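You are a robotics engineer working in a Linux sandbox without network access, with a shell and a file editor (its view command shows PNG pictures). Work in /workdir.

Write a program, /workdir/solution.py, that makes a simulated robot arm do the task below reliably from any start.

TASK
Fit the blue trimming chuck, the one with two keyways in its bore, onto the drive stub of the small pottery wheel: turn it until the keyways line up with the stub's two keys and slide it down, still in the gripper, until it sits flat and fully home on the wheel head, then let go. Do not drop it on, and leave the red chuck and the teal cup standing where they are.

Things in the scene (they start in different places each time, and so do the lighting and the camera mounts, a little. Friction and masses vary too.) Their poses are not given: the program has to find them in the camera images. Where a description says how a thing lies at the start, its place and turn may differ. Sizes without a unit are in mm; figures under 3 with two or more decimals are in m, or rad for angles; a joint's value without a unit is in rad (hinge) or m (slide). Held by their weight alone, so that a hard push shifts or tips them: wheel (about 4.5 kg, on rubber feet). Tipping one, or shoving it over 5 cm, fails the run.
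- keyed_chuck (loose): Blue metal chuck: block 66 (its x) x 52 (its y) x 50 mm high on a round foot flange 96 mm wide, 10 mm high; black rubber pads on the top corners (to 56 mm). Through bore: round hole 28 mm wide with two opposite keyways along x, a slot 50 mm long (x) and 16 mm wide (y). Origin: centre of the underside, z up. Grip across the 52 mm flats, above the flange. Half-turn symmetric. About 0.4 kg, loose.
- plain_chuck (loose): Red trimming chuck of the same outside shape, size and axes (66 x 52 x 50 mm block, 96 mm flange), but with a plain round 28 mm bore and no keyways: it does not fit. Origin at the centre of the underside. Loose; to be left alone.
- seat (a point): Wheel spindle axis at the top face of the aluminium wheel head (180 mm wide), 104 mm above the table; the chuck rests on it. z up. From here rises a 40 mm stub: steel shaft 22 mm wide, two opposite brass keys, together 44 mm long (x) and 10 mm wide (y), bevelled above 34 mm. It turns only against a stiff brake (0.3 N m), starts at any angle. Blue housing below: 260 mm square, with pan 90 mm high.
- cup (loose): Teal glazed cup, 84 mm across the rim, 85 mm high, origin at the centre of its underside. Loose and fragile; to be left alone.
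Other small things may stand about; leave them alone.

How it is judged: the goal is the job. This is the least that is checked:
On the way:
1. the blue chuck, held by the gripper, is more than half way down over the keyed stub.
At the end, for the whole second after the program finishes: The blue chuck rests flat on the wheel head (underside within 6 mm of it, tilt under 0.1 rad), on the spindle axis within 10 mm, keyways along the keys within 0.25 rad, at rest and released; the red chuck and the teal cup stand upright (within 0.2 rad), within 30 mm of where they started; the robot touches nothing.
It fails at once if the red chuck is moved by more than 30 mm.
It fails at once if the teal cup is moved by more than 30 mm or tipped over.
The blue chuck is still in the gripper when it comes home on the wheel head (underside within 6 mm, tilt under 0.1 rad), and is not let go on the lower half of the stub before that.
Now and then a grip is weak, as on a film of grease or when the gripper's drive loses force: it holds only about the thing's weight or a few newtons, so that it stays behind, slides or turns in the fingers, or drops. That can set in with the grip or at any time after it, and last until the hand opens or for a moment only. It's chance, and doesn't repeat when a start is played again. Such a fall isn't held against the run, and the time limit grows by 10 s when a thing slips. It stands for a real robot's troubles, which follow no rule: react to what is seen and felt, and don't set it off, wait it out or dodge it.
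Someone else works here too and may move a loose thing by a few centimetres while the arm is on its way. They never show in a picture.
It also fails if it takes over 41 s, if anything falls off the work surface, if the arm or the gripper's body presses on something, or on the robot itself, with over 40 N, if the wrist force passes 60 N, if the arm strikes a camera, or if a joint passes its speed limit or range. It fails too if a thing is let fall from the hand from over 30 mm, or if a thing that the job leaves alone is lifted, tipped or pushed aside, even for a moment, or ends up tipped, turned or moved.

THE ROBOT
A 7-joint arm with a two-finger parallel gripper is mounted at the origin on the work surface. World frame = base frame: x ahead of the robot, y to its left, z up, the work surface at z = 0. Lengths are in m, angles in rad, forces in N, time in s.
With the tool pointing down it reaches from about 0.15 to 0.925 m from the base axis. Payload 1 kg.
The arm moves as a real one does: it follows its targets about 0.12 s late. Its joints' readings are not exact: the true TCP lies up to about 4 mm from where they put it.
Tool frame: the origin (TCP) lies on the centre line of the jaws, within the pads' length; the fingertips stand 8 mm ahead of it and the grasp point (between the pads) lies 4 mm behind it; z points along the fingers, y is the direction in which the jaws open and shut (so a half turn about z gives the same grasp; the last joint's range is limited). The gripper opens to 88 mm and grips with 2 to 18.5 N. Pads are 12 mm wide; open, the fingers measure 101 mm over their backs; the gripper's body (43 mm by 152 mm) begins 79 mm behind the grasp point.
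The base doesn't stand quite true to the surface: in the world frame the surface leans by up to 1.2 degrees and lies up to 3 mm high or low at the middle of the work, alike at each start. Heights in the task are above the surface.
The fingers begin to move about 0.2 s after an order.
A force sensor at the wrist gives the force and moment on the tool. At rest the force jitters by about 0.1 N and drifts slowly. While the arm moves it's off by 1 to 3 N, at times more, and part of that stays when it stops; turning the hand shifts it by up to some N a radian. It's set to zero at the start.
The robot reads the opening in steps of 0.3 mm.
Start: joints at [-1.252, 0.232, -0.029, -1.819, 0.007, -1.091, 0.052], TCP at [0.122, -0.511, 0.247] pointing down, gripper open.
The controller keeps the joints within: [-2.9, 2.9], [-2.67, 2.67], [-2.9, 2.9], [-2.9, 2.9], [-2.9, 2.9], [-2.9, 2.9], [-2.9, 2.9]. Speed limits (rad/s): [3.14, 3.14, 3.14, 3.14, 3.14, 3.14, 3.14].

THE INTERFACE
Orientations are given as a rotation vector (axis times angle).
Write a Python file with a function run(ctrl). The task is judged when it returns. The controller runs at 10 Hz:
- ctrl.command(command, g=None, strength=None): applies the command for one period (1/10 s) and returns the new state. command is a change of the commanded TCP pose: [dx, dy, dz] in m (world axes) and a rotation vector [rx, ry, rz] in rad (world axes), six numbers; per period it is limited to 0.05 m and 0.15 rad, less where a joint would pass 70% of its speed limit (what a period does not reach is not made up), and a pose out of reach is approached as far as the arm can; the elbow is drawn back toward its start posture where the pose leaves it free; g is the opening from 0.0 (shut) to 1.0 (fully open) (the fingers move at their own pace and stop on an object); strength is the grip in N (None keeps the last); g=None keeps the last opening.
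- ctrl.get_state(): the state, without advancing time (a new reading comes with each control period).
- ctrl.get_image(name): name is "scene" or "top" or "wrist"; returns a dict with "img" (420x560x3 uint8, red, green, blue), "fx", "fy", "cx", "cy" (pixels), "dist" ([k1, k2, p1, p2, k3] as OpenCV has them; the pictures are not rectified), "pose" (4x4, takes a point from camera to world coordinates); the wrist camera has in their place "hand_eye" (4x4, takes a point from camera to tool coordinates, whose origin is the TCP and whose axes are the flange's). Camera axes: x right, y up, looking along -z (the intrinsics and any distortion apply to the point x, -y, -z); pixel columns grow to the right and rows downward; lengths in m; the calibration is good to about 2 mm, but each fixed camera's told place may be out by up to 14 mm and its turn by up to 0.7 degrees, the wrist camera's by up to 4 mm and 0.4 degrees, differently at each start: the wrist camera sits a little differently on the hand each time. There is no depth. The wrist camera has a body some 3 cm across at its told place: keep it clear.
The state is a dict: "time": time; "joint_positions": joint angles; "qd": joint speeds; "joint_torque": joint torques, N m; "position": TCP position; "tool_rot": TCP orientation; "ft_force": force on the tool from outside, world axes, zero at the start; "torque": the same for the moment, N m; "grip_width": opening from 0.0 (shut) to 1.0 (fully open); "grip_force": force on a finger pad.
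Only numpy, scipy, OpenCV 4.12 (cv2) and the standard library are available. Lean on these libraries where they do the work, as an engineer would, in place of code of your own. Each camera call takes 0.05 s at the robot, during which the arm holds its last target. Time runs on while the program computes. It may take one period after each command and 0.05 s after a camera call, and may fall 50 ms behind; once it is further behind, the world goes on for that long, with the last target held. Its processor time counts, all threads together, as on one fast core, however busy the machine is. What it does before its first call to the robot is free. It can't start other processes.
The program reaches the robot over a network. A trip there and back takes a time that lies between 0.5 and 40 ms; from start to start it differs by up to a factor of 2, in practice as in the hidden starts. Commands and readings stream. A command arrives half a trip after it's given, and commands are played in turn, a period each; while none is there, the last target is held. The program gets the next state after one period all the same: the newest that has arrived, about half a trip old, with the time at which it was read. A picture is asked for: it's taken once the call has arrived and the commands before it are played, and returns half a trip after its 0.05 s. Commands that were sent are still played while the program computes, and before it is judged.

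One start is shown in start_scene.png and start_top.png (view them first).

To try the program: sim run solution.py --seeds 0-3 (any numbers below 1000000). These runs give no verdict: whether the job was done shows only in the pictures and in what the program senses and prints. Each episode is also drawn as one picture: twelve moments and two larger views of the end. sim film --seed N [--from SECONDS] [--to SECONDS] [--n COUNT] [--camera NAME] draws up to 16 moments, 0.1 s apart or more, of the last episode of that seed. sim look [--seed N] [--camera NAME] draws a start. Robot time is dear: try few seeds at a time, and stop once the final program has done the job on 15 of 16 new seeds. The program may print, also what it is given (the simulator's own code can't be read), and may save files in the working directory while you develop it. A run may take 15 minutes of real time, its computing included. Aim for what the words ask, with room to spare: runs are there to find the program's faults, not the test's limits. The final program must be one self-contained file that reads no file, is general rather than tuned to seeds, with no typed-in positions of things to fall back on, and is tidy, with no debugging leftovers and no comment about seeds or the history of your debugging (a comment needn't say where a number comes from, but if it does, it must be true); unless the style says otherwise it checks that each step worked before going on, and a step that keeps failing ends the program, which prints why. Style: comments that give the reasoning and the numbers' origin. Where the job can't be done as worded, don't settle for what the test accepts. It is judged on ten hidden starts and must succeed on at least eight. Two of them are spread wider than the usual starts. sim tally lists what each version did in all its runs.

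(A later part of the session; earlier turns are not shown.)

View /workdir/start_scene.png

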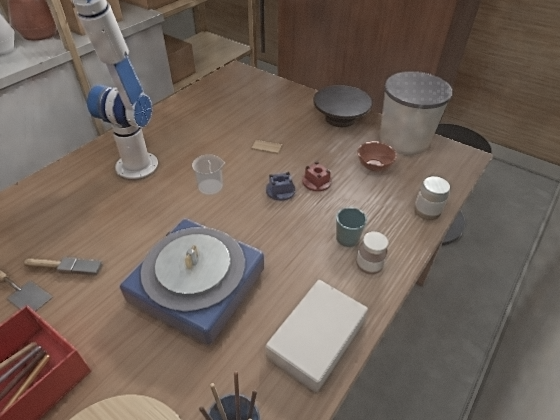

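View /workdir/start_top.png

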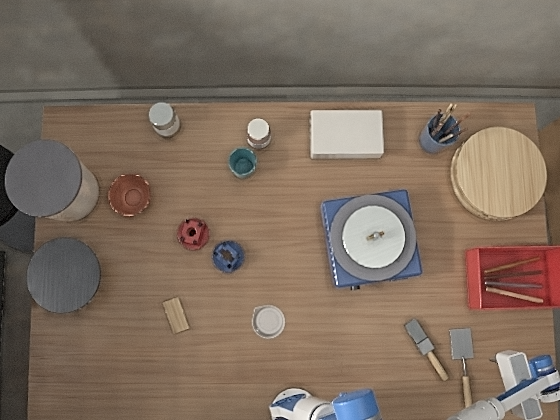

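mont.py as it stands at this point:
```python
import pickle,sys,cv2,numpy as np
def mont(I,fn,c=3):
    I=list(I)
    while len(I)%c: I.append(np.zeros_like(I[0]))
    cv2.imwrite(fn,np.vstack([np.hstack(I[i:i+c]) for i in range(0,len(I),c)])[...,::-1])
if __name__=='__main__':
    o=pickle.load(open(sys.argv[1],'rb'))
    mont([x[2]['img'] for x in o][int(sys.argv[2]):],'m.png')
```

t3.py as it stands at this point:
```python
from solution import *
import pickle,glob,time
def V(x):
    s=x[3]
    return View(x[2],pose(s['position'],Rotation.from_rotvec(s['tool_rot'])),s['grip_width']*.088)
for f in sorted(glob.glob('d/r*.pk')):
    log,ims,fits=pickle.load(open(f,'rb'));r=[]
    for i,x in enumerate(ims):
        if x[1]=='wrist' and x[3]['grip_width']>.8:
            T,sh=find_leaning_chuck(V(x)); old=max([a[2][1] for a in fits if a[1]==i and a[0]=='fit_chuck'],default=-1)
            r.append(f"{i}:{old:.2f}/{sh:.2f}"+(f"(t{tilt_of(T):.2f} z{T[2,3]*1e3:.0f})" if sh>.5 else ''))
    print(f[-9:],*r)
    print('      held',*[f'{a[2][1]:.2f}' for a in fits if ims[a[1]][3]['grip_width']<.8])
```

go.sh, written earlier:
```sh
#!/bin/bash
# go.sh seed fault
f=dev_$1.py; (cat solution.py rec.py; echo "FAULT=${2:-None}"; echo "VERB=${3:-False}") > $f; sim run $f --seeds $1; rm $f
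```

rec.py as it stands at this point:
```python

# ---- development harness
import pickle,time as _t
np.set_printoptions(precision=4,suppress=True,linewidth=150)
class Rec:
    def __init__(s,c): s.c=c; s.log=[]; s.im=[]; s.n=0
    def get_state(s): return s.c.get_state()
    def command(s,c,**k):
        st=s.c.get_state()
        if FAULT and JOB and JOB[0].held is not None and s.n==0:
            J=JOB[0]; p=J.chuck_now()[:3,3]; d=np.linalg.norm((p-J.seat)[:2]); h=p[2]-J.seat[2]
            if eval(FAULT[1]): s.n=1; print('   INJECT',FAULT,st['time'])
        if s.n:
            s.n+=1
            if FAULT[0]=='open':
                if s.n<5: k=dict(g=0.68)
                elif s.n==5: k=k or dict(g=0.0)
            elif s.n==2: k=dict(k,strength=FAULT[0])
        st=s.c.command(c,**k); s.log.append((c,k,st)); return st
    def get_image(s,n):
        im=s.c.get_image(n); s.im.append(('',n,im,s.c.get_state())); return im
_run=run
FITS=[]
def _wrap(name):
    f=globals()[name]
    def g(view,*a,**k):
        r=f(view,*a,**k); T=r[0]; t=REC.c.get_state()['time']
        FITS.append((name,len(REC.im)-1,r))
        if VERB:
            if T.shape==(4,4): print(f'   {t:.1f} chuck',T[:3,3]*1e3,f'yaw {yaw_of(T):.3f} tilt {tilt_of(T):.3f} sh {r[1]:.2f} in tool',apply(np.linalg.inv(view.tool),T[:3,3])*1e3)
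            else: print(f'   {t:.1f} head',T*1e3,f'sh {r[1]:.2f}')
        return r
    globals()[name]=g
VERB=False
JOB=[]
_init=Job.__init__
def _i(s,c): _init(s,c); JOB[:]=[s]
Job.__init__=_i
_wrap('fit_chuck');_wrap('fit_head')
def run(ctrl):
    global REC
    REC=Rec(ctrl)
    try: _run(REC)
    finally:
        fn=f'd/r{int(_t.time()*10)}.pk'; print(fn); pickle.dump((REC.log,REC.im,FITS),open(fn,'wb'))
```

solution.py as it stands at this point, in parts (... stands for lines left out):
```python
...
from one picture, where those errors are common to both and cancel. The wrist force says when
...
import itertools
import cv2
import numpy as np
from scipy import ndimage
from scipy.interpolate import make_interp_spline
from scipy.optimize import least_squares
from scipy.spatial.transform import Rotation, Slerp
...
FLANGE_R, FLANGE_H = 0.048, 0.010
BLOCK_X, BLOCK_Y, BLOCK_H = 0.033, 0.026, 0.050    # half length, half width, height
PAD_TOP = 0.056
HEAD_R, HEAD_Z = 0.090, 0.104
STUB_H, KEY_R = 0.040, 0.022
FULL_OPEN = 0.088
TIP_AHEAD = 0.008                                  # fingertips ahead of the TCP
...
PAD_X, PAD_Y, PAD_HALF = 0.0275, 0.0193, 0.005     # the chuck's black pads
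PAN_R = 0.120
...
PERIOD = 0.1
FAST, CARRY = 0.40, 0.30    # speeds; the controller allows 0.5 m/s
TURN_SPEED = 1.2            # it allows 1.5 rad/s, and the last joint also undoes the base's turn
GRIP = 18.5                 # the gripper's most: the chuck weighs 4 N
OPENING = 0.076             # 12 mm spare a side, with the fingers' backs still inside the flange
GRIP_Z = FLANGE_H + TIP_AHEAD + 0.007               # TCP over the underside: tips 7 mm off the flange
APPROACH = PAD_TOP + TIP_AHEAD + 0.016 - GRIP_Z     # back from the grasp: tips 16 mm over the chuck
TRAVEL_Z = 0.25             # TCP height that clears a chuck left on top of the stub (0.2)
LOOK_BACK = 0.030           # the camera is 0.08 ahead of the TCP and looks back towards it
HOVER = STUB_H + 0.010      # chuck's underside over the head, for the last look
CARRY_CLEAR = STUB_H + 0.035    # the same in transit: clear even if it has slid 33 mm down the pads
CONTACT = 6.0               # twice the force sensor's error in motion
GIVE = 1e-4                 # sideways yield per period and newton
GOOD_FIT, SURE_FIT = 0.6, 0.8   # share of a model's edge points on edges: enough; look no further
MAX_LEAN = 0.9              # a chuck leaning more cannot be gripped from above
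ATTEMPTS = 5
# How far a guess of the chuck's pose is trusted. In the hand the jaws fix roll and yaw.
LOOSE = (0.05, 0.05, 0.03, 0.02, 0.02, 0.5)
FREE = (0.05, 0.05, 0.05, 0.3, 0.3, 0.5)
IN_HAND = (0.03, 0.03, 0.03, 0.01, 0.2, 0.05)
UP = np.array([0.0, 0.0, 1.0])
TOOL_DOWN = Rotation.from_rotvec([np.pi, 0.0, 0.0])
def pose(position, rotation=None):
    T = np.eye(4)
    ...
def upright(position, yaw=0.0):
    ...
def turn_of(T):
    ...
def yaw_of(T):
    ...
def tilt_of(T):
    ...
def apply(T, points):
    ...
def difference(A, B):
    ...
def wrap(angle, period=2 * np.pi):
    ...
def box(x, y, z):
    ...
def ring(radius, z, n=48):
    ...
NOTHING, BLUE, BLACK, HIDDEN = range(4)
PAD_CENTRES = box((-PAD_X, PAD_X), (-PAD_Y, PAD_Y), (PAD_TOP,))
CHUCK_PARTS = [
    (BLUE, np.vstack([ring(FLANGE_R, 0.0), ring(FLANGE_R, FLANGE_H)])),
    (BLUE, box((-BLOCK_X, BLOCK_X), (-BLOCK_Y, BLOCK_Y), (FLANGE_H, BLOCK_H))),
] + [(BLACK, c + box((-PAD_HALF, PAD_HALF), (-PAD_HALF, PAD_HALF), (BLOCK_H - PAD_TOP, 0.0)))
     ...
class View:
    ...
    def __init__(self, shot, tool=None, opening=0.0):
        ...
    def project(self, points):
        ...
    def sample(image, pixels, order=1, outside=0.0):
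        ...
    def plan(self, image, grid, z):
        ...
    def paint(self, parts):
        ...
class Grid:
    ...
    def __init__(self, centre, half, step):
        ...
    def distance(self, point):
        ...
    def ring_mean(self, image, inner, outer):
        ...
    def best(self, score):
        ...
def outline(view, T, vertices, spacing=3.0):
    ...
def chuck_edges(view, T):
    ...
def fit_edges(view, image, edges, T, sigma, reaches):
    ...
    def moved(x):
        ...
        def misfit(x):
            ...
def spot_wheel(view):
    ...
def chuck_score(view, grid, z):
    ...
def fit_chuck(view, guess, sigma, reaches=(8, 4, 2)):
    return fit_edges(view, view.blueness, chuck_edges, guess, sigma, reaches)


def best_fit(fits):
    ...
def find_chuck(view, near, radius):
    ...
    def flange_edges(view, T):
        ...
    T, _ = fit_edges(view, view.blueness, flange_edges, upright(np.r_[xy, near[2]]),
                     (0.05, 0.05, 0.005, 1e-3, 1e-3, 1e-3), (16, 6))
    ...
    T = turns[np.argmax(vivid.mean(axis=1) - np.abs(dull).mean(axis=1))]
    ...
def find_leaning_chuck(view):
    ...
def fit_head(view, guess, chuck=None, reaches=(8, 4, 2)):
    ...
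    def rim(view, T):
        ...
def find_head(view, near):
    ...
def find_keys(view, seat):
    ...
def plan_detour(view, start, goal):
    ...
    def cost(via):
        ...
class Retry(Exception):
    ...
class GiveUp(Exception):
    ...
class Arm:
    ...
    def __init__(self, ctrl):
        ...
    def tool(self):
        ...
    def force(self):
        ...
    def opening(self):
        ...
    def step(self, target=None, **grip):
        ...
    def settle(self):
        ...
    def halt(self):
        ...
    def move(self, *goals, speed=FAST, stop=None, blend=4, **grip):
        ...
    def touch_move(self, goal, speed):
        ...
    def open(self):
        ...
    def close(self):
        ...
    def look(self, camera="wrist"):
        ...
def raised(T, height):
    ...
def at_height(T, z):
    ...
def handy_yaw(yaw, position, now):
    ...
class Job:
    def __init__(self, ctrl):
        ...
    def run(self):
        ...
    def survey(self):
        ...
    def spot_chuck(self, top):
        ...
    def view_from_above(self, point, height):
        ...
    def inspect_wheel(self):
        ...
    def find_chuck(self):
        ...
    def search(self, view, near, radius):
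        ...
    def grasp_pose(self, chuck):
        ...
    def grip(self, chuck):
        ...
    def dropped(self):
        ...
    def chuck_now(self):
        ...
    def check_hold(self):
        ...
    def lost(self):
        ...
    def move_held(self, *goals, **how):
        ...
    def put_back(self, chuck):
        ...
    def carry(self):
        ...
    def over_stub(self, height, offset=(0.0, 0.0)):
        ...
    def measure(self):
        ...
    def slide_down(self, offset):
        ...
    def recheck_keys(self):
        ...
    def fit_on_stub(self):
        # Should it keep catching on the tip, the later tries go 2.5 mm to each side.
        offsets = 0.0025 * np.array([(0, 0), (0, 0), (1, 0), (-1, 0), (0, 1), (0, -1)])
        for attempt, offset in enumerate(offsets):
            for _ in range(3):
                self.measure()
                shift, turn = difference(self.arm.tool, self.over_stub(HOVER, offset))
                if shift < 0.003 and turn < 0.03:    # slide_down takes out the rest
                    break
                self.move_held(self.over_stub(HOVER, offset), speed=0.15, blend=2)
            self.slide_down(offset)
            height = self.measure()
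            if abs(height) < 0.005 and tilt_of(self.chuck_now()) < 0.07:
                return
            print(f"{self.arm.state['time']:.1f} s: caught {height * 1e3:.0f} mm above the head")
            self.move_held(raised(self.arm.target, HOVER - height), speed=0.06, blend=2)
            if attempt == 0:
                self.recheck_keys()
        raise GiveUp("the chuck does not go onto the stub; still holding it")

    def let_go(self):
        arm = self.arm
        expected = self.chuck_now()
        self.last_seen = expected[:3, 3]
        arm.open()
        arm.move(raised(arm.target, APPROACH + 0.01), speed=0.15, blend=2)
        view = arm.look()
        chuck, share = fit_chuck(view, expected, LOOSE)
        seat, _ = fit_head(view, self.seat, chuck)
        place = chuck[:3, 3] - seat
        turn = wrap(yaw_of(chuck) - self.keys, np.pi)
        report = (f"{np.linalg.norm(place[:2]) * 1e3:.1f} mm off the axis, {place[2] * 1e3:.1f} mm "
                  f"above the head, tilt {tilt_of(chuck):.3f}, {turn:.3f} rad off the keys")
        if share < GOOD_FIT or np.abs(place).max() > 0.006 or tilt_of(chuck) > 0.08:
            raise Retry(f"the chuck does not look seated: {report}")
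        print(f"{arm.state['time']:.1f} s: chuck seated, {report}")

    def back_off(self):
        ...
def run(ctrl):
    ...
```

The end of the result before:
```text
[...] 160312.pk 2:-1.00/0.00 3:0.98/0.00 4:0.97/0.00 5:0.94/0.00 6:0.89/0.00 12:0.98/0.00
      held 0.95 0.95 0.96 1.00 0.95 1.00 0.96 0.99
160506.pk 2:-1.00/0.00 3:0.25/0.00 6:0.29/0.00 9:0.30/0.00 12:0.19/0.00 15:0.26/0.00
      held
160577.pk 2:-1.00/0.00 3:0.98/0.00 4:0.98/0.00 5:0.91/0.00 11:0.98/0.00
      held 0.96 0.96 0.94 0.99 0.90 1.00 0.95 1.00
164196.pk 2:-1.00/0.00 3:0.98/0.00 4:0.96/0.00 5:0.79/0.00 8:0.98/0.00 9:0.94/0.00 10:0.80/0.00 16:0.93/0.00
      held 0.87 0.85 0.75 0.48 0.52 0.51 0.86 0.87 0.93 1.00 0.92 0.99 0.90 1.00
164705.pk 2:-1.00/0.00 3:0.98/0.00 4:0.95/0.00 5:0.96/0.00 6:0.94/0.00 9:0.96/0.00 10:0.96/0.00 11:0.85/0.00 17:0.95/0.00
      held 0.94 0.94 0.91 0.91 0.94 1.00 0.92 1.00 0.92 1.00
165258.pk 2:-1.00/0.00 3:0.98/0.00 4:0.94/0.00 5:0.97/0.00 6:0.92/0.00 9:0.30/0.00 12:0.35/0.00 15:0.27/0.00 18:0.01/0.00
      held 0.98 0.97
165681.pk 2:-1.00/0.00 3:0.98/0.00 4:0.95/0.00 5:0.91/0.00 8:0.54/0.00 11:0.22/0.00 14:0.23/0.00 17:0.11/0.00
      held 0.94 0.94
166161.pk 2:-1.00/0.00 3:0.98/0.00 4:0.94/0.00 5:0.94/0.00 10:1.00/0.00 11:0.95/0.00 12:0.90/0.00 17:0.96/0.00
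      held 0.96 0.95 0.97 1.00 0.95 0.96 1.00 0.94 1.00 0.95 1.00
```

```bash
cd /workdir; cat > t4.py <<'E'
from solution import *
import pickle
from mont import mont
def V(x):
    s=x[3]
    return View(x[2],pose(s['position'],Rotation.from_rotvec(s['tool_rot'])),s['grip_width']*.088)
I=[]
for f,i in (('d/r17992165681.pk',8),('d/r17992165681.pk',3),('d/r17992164196.pk',4)):
    view=V(pickle.load(open(f,'rb'))[1][i])
    black = (view.blue < 0.5) & (np.abs(view.tint) < 0.12) & (view.grey < 0.65 * np.median(view.grey))
    b2 = ndimage.binary_opening(black & (view.paint([]) == NOTHING), iterations=2)
    im=view.rgb.copy();im[black]=(255,0,0);im[b2]=(0,255,0);I.append(im)
    _, _, stats, centres = cv2.connectedComponentsWithStats(b2.astype(np.uint8))
    print(np.c_[centres,stats[:,4],view.sample(cv2.blur(view.blue, (41, 41)), centres)].round(2))
mont(I,'m.png')
E
python3 t4.py
```

View /workdir/m.png

```text
[[2.79760e+02 2.08600e+02 2.33526e+05 9.90000e-01]
 [2.10300e+02 1.28510e+02 1.28000e+02 3.20000e-01]
 [2.49750e+02 1.41000e+02 1.77000e+02 8.40000e-01]
 [2.01870e+02 2.04230e+02 9.30000e+01 3.60000e-01]
 [2.37760e+02 2.23030e+02 1.32000e+02 5.20000e-01]
 [5.34500e+02 4.12260e+02 5.08000e+02 0.00000e+00]
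 [2.21700e+01 4.12290e+02 6.36000e+02 0.00000e+00]]
[[2.79390e+02 2.09210e+02 2.34283e+05 1.00000e-02]
 [2.88210e+02 1.23920e+02 5.30000e+01 7.20000e-01]
 [2.52220e+02 1.37240e+02 4.10000e+01 6.60000e-01]
 [4.56800e+01 1.38850e+02 4.10000e+01 0.00000e+00]
 [2.86670e+02 1.53610e+02 8.20000e+01 6.20000e-01]
 [2.05000e+01 1.64000e+02 3.80000e+01 0.00000e+00]
 [2.76180e+02 1.64620e+02 4.50000e+01 6.90000e-01]
 [2.85500e+02 1.70500e+02 1.80000e+01 6.40000e-01]
 [3.05950e+02 1.75310e+02 4.20000e+01 4.50000e-01]
 [9.00000e+01 1.80120e+02 2.40000e+01 0.00000e+00]
 [2.70640e+02 1.87530e+02 4.70000e+01 4.50000e-01]
 [6.50000e+01 2.03000e+02 1.30000e+01 0.00000e+00]
 [5.52000e+00 3.60210e+02 8.20000e+01 0.00000e+00]
 [5.49290e+02 4.11280e+02 3.34000e+02 0.00000e+00]
 [7.26000e+00 4.07160e+02 5.70000e+01 0.00000e+00]]
[[2.78550e+02 2.09000e+02 2.32118e+05 7.60000e-01]
 [4.77920e+02 9.38100e+01 3.91000e+02 0.00000e+00]
 [5.47120e+02 1.23780e+02 3.90000e+02 0.00000e+00]
 [2.41480e+02 1.95900e+02 2.90000e+01 7.50000e-01]
 [3.25500e+02 1.96000e+02 1.80000e+01 7.30000e-01]
 [2.47820e+02 2.11710e+02 3.02000e+02 7.90000e-01]
 [3.20180e+02 2.12100e+02 3.03000e+02 8.00000e-01]
 [2.83000e+02 2.18000e+02 1.30000e+01 6.10000e-01]
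 [2.98760e+02 2.48710e+02 2.38000e+02 5.30000e-01]
 [2.70710e+02 2.55090e+02 2.59000e+02 5.30000e-01]
 [3.17250e+02 3.00840e+02 2.69000e+02 2.80000e-01]
 [2.49980e+02 3.01540e+02 2.67000e+02 2.90000e-01]
 [5.37370e+02 4.15220e+02 3.63000e+02 0.00000e+00]
 [2.33200e+01 4.16720e+02 2.40000e+02 0.00000e+00]]
```

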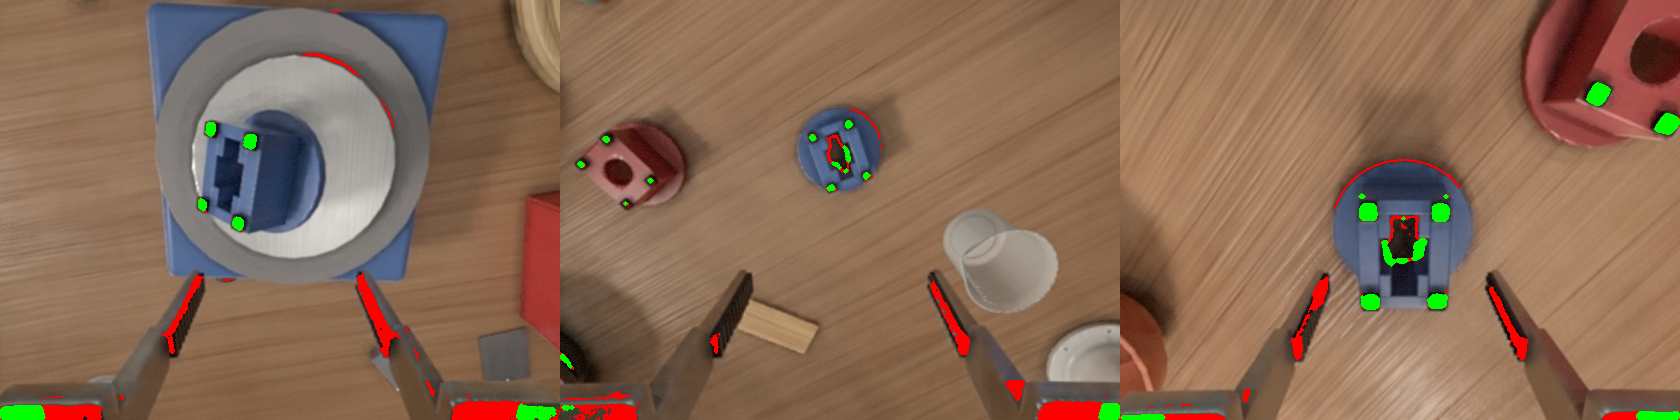

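```bash
cd /workdir; cat >> t4.py <<'E'
view=V(pickle.load(open('d/r17992165681.pk','rb'))[1][8])
quad=cv2.convexHull(np.float32([[210.3,128.5],[249.75,141],[201.9,204.2],[237.8,223]]));print(quad)
corners = PAD_CENTRES[[0, 1, 3, 2]] - 0.002 * UP
for fl in (cv2.SOLVEPNP_IPPE,cv2.SOLVEPNP_SQPNP):
 for first in (0,1):
  _,t,s,e=cv2.solvePnPGeneric(corners,np.roll(quad,first,axis=0),view.K,view.dist,flags=fl)
  for a,b,c in zip(t,s,e):
    T=view.camera @ pose(b.ravel(), Rotation.from_rotvec(a.ravel()));print(fl,first,c,T[:3,3],T[:3,2])
E
python3 t4.py | tail -16
```

```text
 [2.49980e+02 3.01540e+02 2.67000e+02 2.90000e-01]
 [5.37370e+02 4.15220e+02 3.63000e+02 0.00000e+00]
 [2.33200e+01 4.16720e+02 2.40000e+02 0.00000e+00]]
[[[249.75 141.  ]]

 [[237.8  223.  ]]

 [[201.9  204.2 ]]

 [[210.3  128.5 ]]]
6 0 [72.18359298] [ 0.62122702 -0.16917747  0.25668746] [-0.2073412   0.02814173 -0.97786383]
6 0 [86.07179247] [ 0.58830829 -0.26788957  0.24551651] [-0.22167723  0.03217684 -0.97458907]
6 1 [56.67609053] [ 0.60268543 -0.16818424  0.2131431 ] [-0.63825872 -0.10534615 -0.76257983]
6 1 [66.28822413] [ 0.59191738 -0.2500667   0.19991228] [ 0.59901149  0.26278037 -0.75639389]
8 0 [2.77499547] [ 0.58308647 -0.256437    0.20525353] [0.34992374 0.80813411 0.47378543]
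8 1 [0.08094712] [ 0.5795278  -0.23295224  0.12987967] [0.2144132  0.59969924 0.7709655 ]
```

```bash
cd /workdir; sed -i 's/SOLVEPNP_IPPE/SOLVEPNP_SQPNP/; s/GOOD_FIT, SURE_FIT = 0.6, 0.8  /GOOD_FIT, SURE_FIT = 0.62, 0.8 /' solution.py; python3 t3.py | grep -v held
./go.sh 10 "('open','d<0.13 and h>0.05')" True; ./go.sh 12 "('open','d<0.17 and h>0.05')" ; ./go.sh 13 "(3.0,'p[2]>0.008')"; ./go.sh 14 "(2.0,'d<0.01 and h<0.04')"
```

```text
159329.pk 2:-1.00/0.00 3:0.96/0.96(t0.03 z1) 4:0.92/0.96(t0.02 z2) 5:0.85/0.93(t0.02 z2) 11:0.95/0.98(t0.02 z101)
160233.pk 2:-1.00/0.00 3:0.98/0.98(t0.02 z-5) 4:0.95/0.93(t0.01 z-4) 5:0.92/0.91(t0.03 z-3) 11:0.98/0.97(t0.02 z96)
160245.pk 2:-1.00/0.00 3:0.98/0.00 4:0.97/0.96(t0.02 z3) 5:0.91/0.91(t0.02 z4) 11:0.96/0.96(t0.02 z99)
160254.pk 2:-1.00/0.00 3:0.95/0.00 4:0.95/0.93(t0.00 z-1) 5:0.90/0.90(t0.02 z0) 11:0.98/0.98(t0.01 z97)
160312.pk 2:-1.00/0.00 3:0.98/0.98(t0.02 z1) 4:0.97/0.00 5:0.94/0.00 6:0.89/0.90(t0.01 z4) 12:0.98/0.96(t0.02 z99)
160506.pk 2:-1.00/0.00 3:0.25/0.00 6:0.29/0.00 9:0.30/0.00 12:0.19/0.00 15:0.26/0.00
160577.pk 2:-1.00/0.00 3:0.98/0.98(t0.01 z1) 4:0.98/0.97(t0.01 z2) 5:0.91/0.91(t0.01 z3) 11:0.98/0.98(t0.02 z102)
164196.pk 2:-1.00/0.00 3:0.98/0.97(t0.02 z4) 4:0.96/0.95(t0.01 z5) 5:0.79/0.19 8:0.98/0.98(t0.02 z4) 9:0.94/0.00 10:0.80/0.18 16:0.93/0.87(t0.01 z102)
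164705.pk 2:-1.00/0.00 3:0.98/0.98(t0.01 z2) 4:0.95/0.94(t0.01 z3) 5:0.96/0.96(t0.02 z2) 6:0.94/0.93(t0.01 z3) 9:0.96/0.00 10:0.96/0.94(t0.01 z-0) 11:0.85/0.00 17:0.95/0.95(t0.01 z100)
165258.pk 2:-1.00/0.00 3:0.98/0.98(t0.03 z3) 4:0.94/0.00 5:0.97/0.00 6:0.92/0.00 9:0.30/0.00 12:0.35/0.00 15:0.27/0.00 18:0.01/0.00
165681.pk 2:-1.00/0.00 3:0.98/0.98(t0.02 z-2) 4:0.95/0.94(t0.02 z-2) 5:0.91/0.91(t0.02 z-1) 8:0.54/0.95(t0.70 z126) 11:0.22/0.00 14:0.23/0.00 17:0.11/0.00
166161.pk 2:-1.00/0.00 3:0.98/0.97(t0.01 z-1) 4:0.94/0.93(t0.01 z-1) 5:0.94/0.90(t0.01 z0) 10:1.00/0.99(t0.01 z97) 11:0.95/0.95(t0.01 z97) 12:0.90/0.92(t0.01 z98) 17:0.96/0.96(t0.01 z97)
seed 10: ran (18.08 s, 1.01 s of it while the program computed)
  peaks (forces smoothed over 0.04 s; joint_speed as a share of its limit): {'wrist_N': 3.83, 'joint_speed': 0.29}
  printed:
       2.3 head [ 579.0588 -245.6456   98.7899] sh 1.00
       4.2 chuck [444.8903 174.4134  -2.3567] yaw 2.949 tilt 0.013 sh 0.98 in tool [ 31.3306  -3.8224 252.2467]
       5.3 chuck [443.7557 172.5876  -1.8752] yaw -0.189 tilt 0.022 sh 0.95 in tool [-1.4948  2.6687 79.9002]
       7.0 chuck [443.8648 172.2895  -1.0385] yaw -0.189 tilt 0.022 sh 0.90 in tool [ 1.0995 -0.2267 23.438 ]
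       7.6 chuck [443.9657 173.7611  -1.2982] yaw -0.192 tilt 0.018 sh 0.96 in tool [ 0.1775 -1.3199 23.9   ]
       8.5 chuck [443.9984 174.0536  18.8468] yaw -0.193 tilt 0.019 sh 0.94 in tool [ 0.0969 -1.4047 23.9102]
       INJECT ('open', 'd<0.13 and h>0.05') 10.3167
    11.2 s: the chuck slipped out of the hand
       13.6 chuck [ 653.805  -379.1376   -8.2036] yaw 2.353 tilt 0.006 sh 0.22 in tool [127.5764 118.1469 258.6666]
       13.7 chuck [ 531.793  -164.4906   97.9173] yaw 0.321 tilt 0.003 sh 0.14 in tool [-31.3887 -70.737  152.4832]
       13.7 chuck [ 624.5624 -300.2818  157.9029] yaw 0.535 tilt 0.006 sh 0.13 in tool [84.5284 45.9411 92.5403]
       14.7 chuck [662.3031 -42.1471  17.2911] yaw 1.705 tilt 0.003 sh 0.62 in tool [  75.5669 -214.1198  311.8777]
       14.7 chuck [ 525.3523 -166.6801  110.0365] yaw 2.869 tilt 0.004 sh 0.19 in tool [-36.6088 -66.8475 219.178 ]
       14.8 chuck [ 626.9443 -308.9638  158.8712] yaw 0.995 tilt 0.004 sh 0.18 in tool [ 89.057   54.6481 170.2155]
       16.6 chuck [642.8533 -39.3254 -28.8394] yaw 2.287 tilt 0.002 sh 0.41 in tool [ 13.6948  -2.2814 279.6704]
       16.7 chuck [ 544.7017 -215.4348  120.3571] yaw 1.409 tilt 0.001 sh 0.25 in tool [-50.5967 188.788  130.4494]
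       16.8 chuck [ 501.2677 -253.97    131.6917] yaw 0.300 tilt 0.001 sh 0.09 in tool [-86.2724 234.594  119.0915]
    Stopped: no chuck in sight that can be gripped from above; it may have fallen over
    d/r17992167680.pk
seed 10 drawn, picture: /workdir/pics/film_15_10.png
1 run
seed 12: ran (28.59 s, 0.85 s of it while the program computed)
  peaks (forces smoothed over 0.04 s; joint_speed as a share of its limit): {'wrist_N': 5.73, 'joint_speed': 0.52}
  printed:
       INJECT ('open', 'd<0.17 and h>0.05') 12.15
    13.4 s: the chuck slipped out of the hand
    27.1 s: chuck seated, 0.9 mm off the axis, -2.0 mm above the head, tilt 0.018, -0.001 rad off the keys
    d/r17992168218.pk
seed 12 drawn, picture: /workdir/pics/film_16_12.png
1 run
seed 13: ran (17.73 s, 0.58 s of it while the program computed)
  peaks (forces smoothed over 0.04 s; joint_speed as a share of its limit): {'wrist_N': 6.04, 'joint_speed': 0.49}; upsets: ['keyed_chuck was moved 32 mm at 3.2 s']
  printed:
       INJECT (3.0, 'p[2]>0.008') 8.725
    16.2 s: chuck seated, 1.5 mm off the axis, -0.0 mm above the head, tilt 0.023, 0.005 rad off the keys
    d/r17992168578.pk
seed 13 drawn, picture: /workdir/pics/film_17_13.png
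1 run
seed 14: ran (19.92 s, 0.88 s of it while the program computed)
  peaks (forces smoothed over 0.04 s; joint_speed as a share of its limit): {'wrist_N': 6.11, 'joint_speed': 0.32}
  printed:
       INJECT (2.0, 'd<0.01 and h<0.04') 16.0333
    18.5 s: chuck seated, 1.5 mm off the axis, -1.9 mm above the head, tilt 0.006, -0.009 rad off the keys
    d/r17992169218.pk
seed 14 drawn, picture: /workdir/pics/film_18_14.png
1 run
```

```bash
cd /workdir; python3 - <<'E'
import pickle
from mont import mont
I=[]
ims=pickle.load(open('d/r17992167680.pk','rb'))[1];I+=[x[2]['img'] for x in ims[8:11]]
ims=pickle.load(open('d/r17992168218.pk','rb'))[1];I+=[x[2]['img'] for x in ims[8:14]]
mont(I,'m.png')
E
```

View /workdir/m.png

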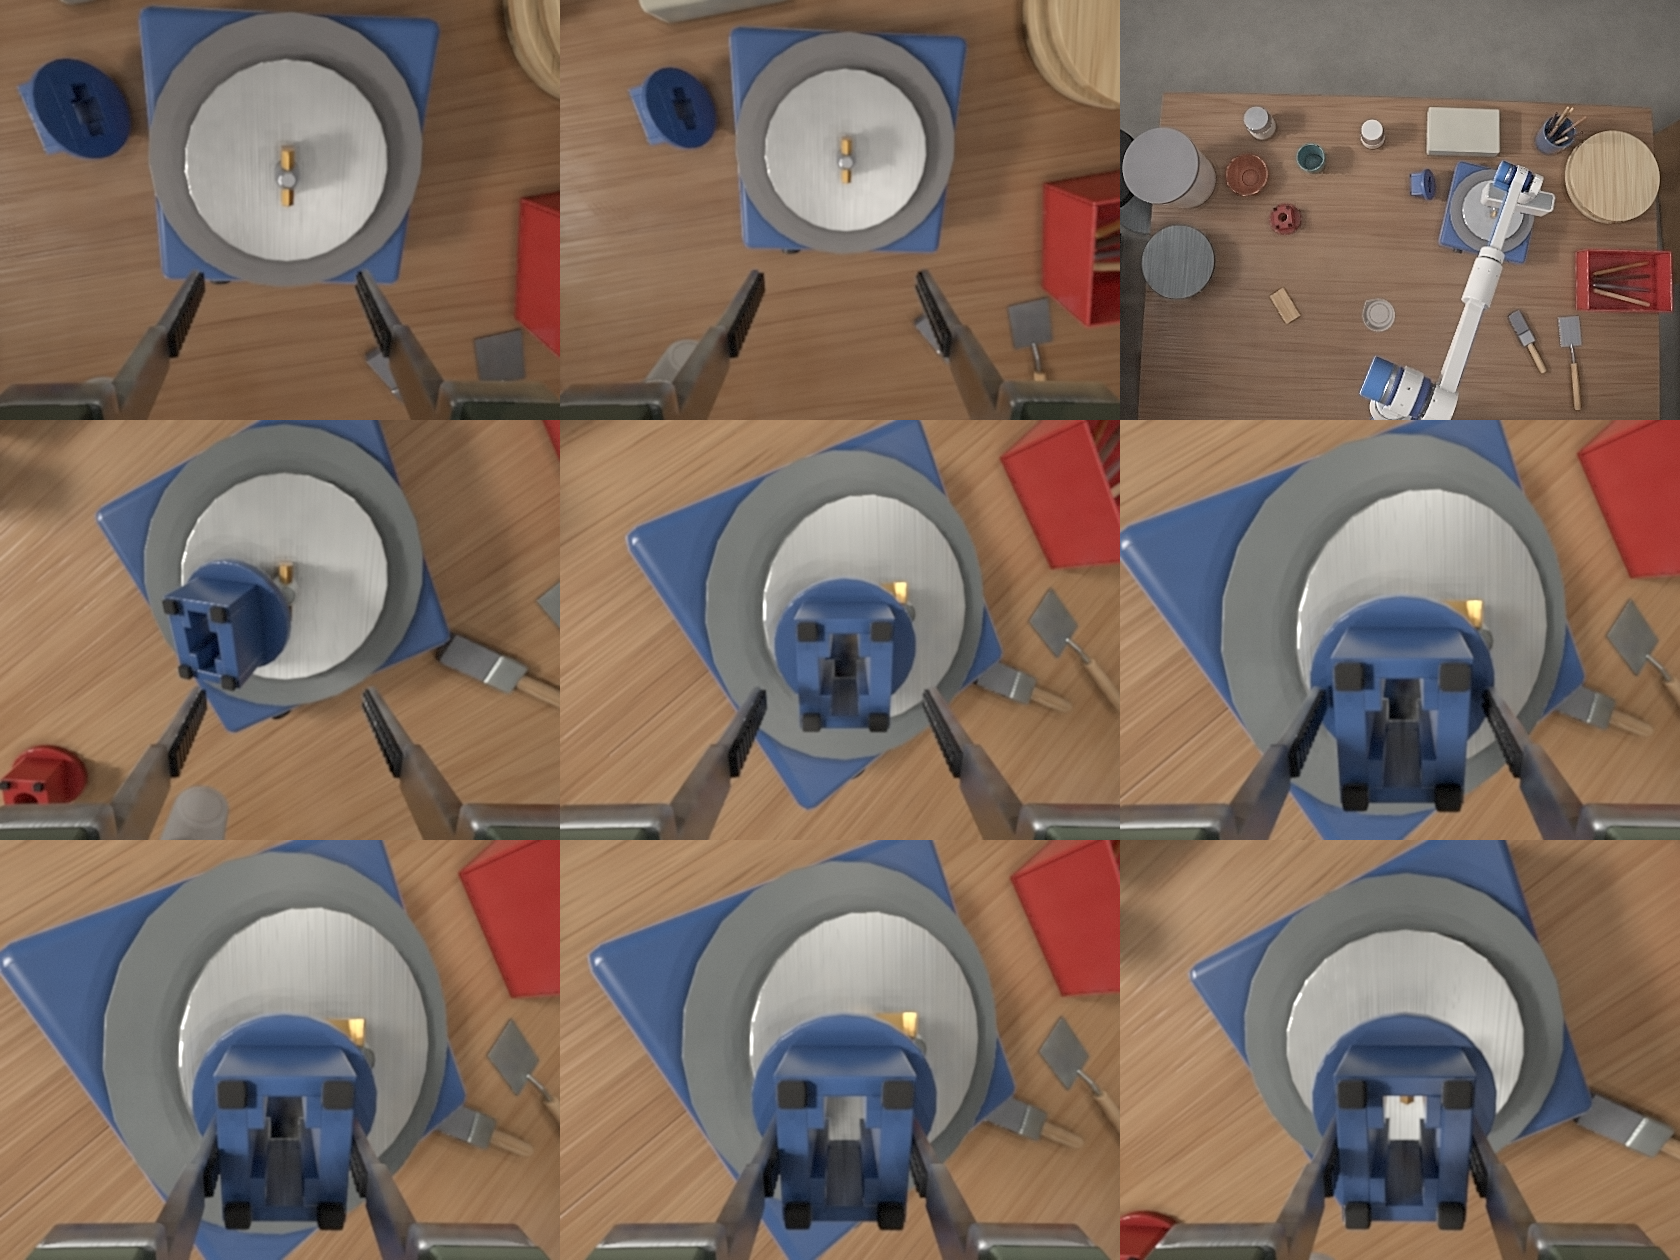

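```bash
cd /workdir; python3 - <<'E'
s=open('solution.py').read()
def rep(a,b):
    global s
    assert s.count(a)==1,a
    s=s.replace(a,b)
rep('''    return fit_edges(view, view.blueness, chuck_edges, guess, sigma, reaches)
''','''    T, share = fit_edges(view, view.blueness, chuck_edges, guess, sigma, reaches)
    # An upturned chuck has much the same outline, but is blue where the pads should be.
    pads_seen = np.sum(view.sample(view.blue, view.project(apply(T, PAD_CENTRES))) < 0.7)
    return T, share if pads_seen >= 3 else 0.0
''')
rep("if abs(height) < 0.005 and","if height < HOME and")
rep('''        if share < GOOD_FIT or np.abs(place).max() > 0.006 or tilt_of(chuck) > 0.08:''','''        if (share < GOOD_FIT or place[2] > HOME or np.linalg.norm(place[:2]) > 0.007
                or tilt_of(chuck) > 0.07):''')
rep('''CONTACT = 6.0 ''','''HOME = 0.004                # a seated chuck's height reads within about 2 mm of the head's
CONTACT = 6.0 ''')
open('solution.py','w').write(s)
r=open('rec.py').read()
r=r.replace("            if FAULT[0]=='open':","            if FAULT[0]=='keys':\n                if s.n==2: JOB[0].keys+=0.45\n            elif FAULT[0]=='open':")
open('rec.py','w').write(r)
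E
cat > t5.py <<'E'
from solution import *
import pickle,glob
def V(x):
    s=x[3]
    return View(x[2],pose(s['position'],Rotation.from_rotvec(s['tool_rot'])),s['grip_width']*.088)
for f in sorted(glob.glob('d/r*.pk')):
    log,ims,fits=pickle.load(open(f,'rb'));m=[];h=[]
    for k,(n,j,(T,sh)) in enumerate(fits):
        if n=='fit_chuck' and sh>.5:
            v=V(ims[j]);b=np.sort(v.sample(v.blue,v.project(apply(T,PAD_CENTRES))))
            if b[3]>.3 or sh<.8: m.append((j,round(sh,2),b.round(1)))
        if n=='fit_head' and k and fits[k-1][1]==j: h.append(round((fits[k-1][2][0][2,3]-T[2])*1e3,1))
    print(f[-9:],m,*h)
E
python3 t5.py
./go.sh 15 "('keys','True')"; ./go.sh 16 "('open','p[2]>-0.1')"
```

```text
159329.pk [] 74.6 49.9 1.8 -0.5
160233.pk [] 75.3 48.8 0.4 -1.2
160245.pk [] 74.8 49.0 0.9 -1.2
160254.pk [] 75.0 48.7 0.6 -1.5
160312.pk [] 76.3 47.8 0.7 -1.0
160506.pk []
160577.pk [] 74.7 49.3 0.4 -2.0
164196.pk [(5, np.float64(0.79), array([0., 0., 0., 0.], dtype=float32)), (7, np.float64(0.75), array([0., 0., 0., 0.], dtype=float32)), (7, np.float64(0.52), array([0., 0., 1., 1.], dtype=float32)), (7, np.float64(0.51), array([0., 0., 1., 1.], dtype=float32)), (10, np.float64(0.8), array([0., 0., 0., 0.], dtype=float32))] 74.7 48.9 -0.2 -2.4
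164705.pk [] 74.7 49.3 -0.7 -3.0
165258.pk []
165681.pk [(8, np.float64(0.52), array([0. , 0. , 0.6, 1. ], dtype=float32)), (8, np.float64(0.54), array([0. , 0. , 0.6, 1. ], dtype=float32))]
166161.pk [] 74.9 50.0 51.1 -0.1 -1.5
167680.pk [(9, np.float64(0.62), array([0., 0., 1., 1.], dtype=float32))]
168218.pk [] 75.1 49.1 0.6 -2.0
168578.pk [] 75.1 49.4 0.5 -0.0
169218.pk [] 74.7 49.2 -0.2 -1.9
seed 15: ran (22.51 s, 1.45 s of it while the program computed)
  peaks (forces smoothed over 0.04 s; joint_speed as a share of its limit): {'wrist_N': 11.99, 'joint_speed': 0.35}
  printed:
       INJECT ('keys', 'True') 8.375
    13.4 s: caught 40 mm above the head
    21.0 s: chuck seated, 1.2 mm off the axis, -0.4 mm above the head, tilt 0.017, -0.003 rad off the keys
    d/r17992170270.pk
seed 15 drawn, picture: /workdir/pics/film_19_15.png
1 run
seed 16: ran (26.85 s, 1.29 s of it while the program computed)
  peaks (forces smoothed over 0.04 s; joint_speed as a share of its limit): {'wrist_N': 9.09, 'joint_speed': 0.32}; upsets: ['keyed_chuck was moved 20 mm at 3.7 s']
  printed:
       INJECT ('open', 'p[2]>-0.1') 8.2583
    10.7 s: the chuck slides in the fingers
    25.3 s: chuck seated, 1.3 mm off the axis, 0.1 mm above the head, tilt 0.017, 0.001 rad off the keys
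    d/r17992171100.pk
seed 16 drawn, picture: /workdir/pics/film_20_16.png
1 run
```

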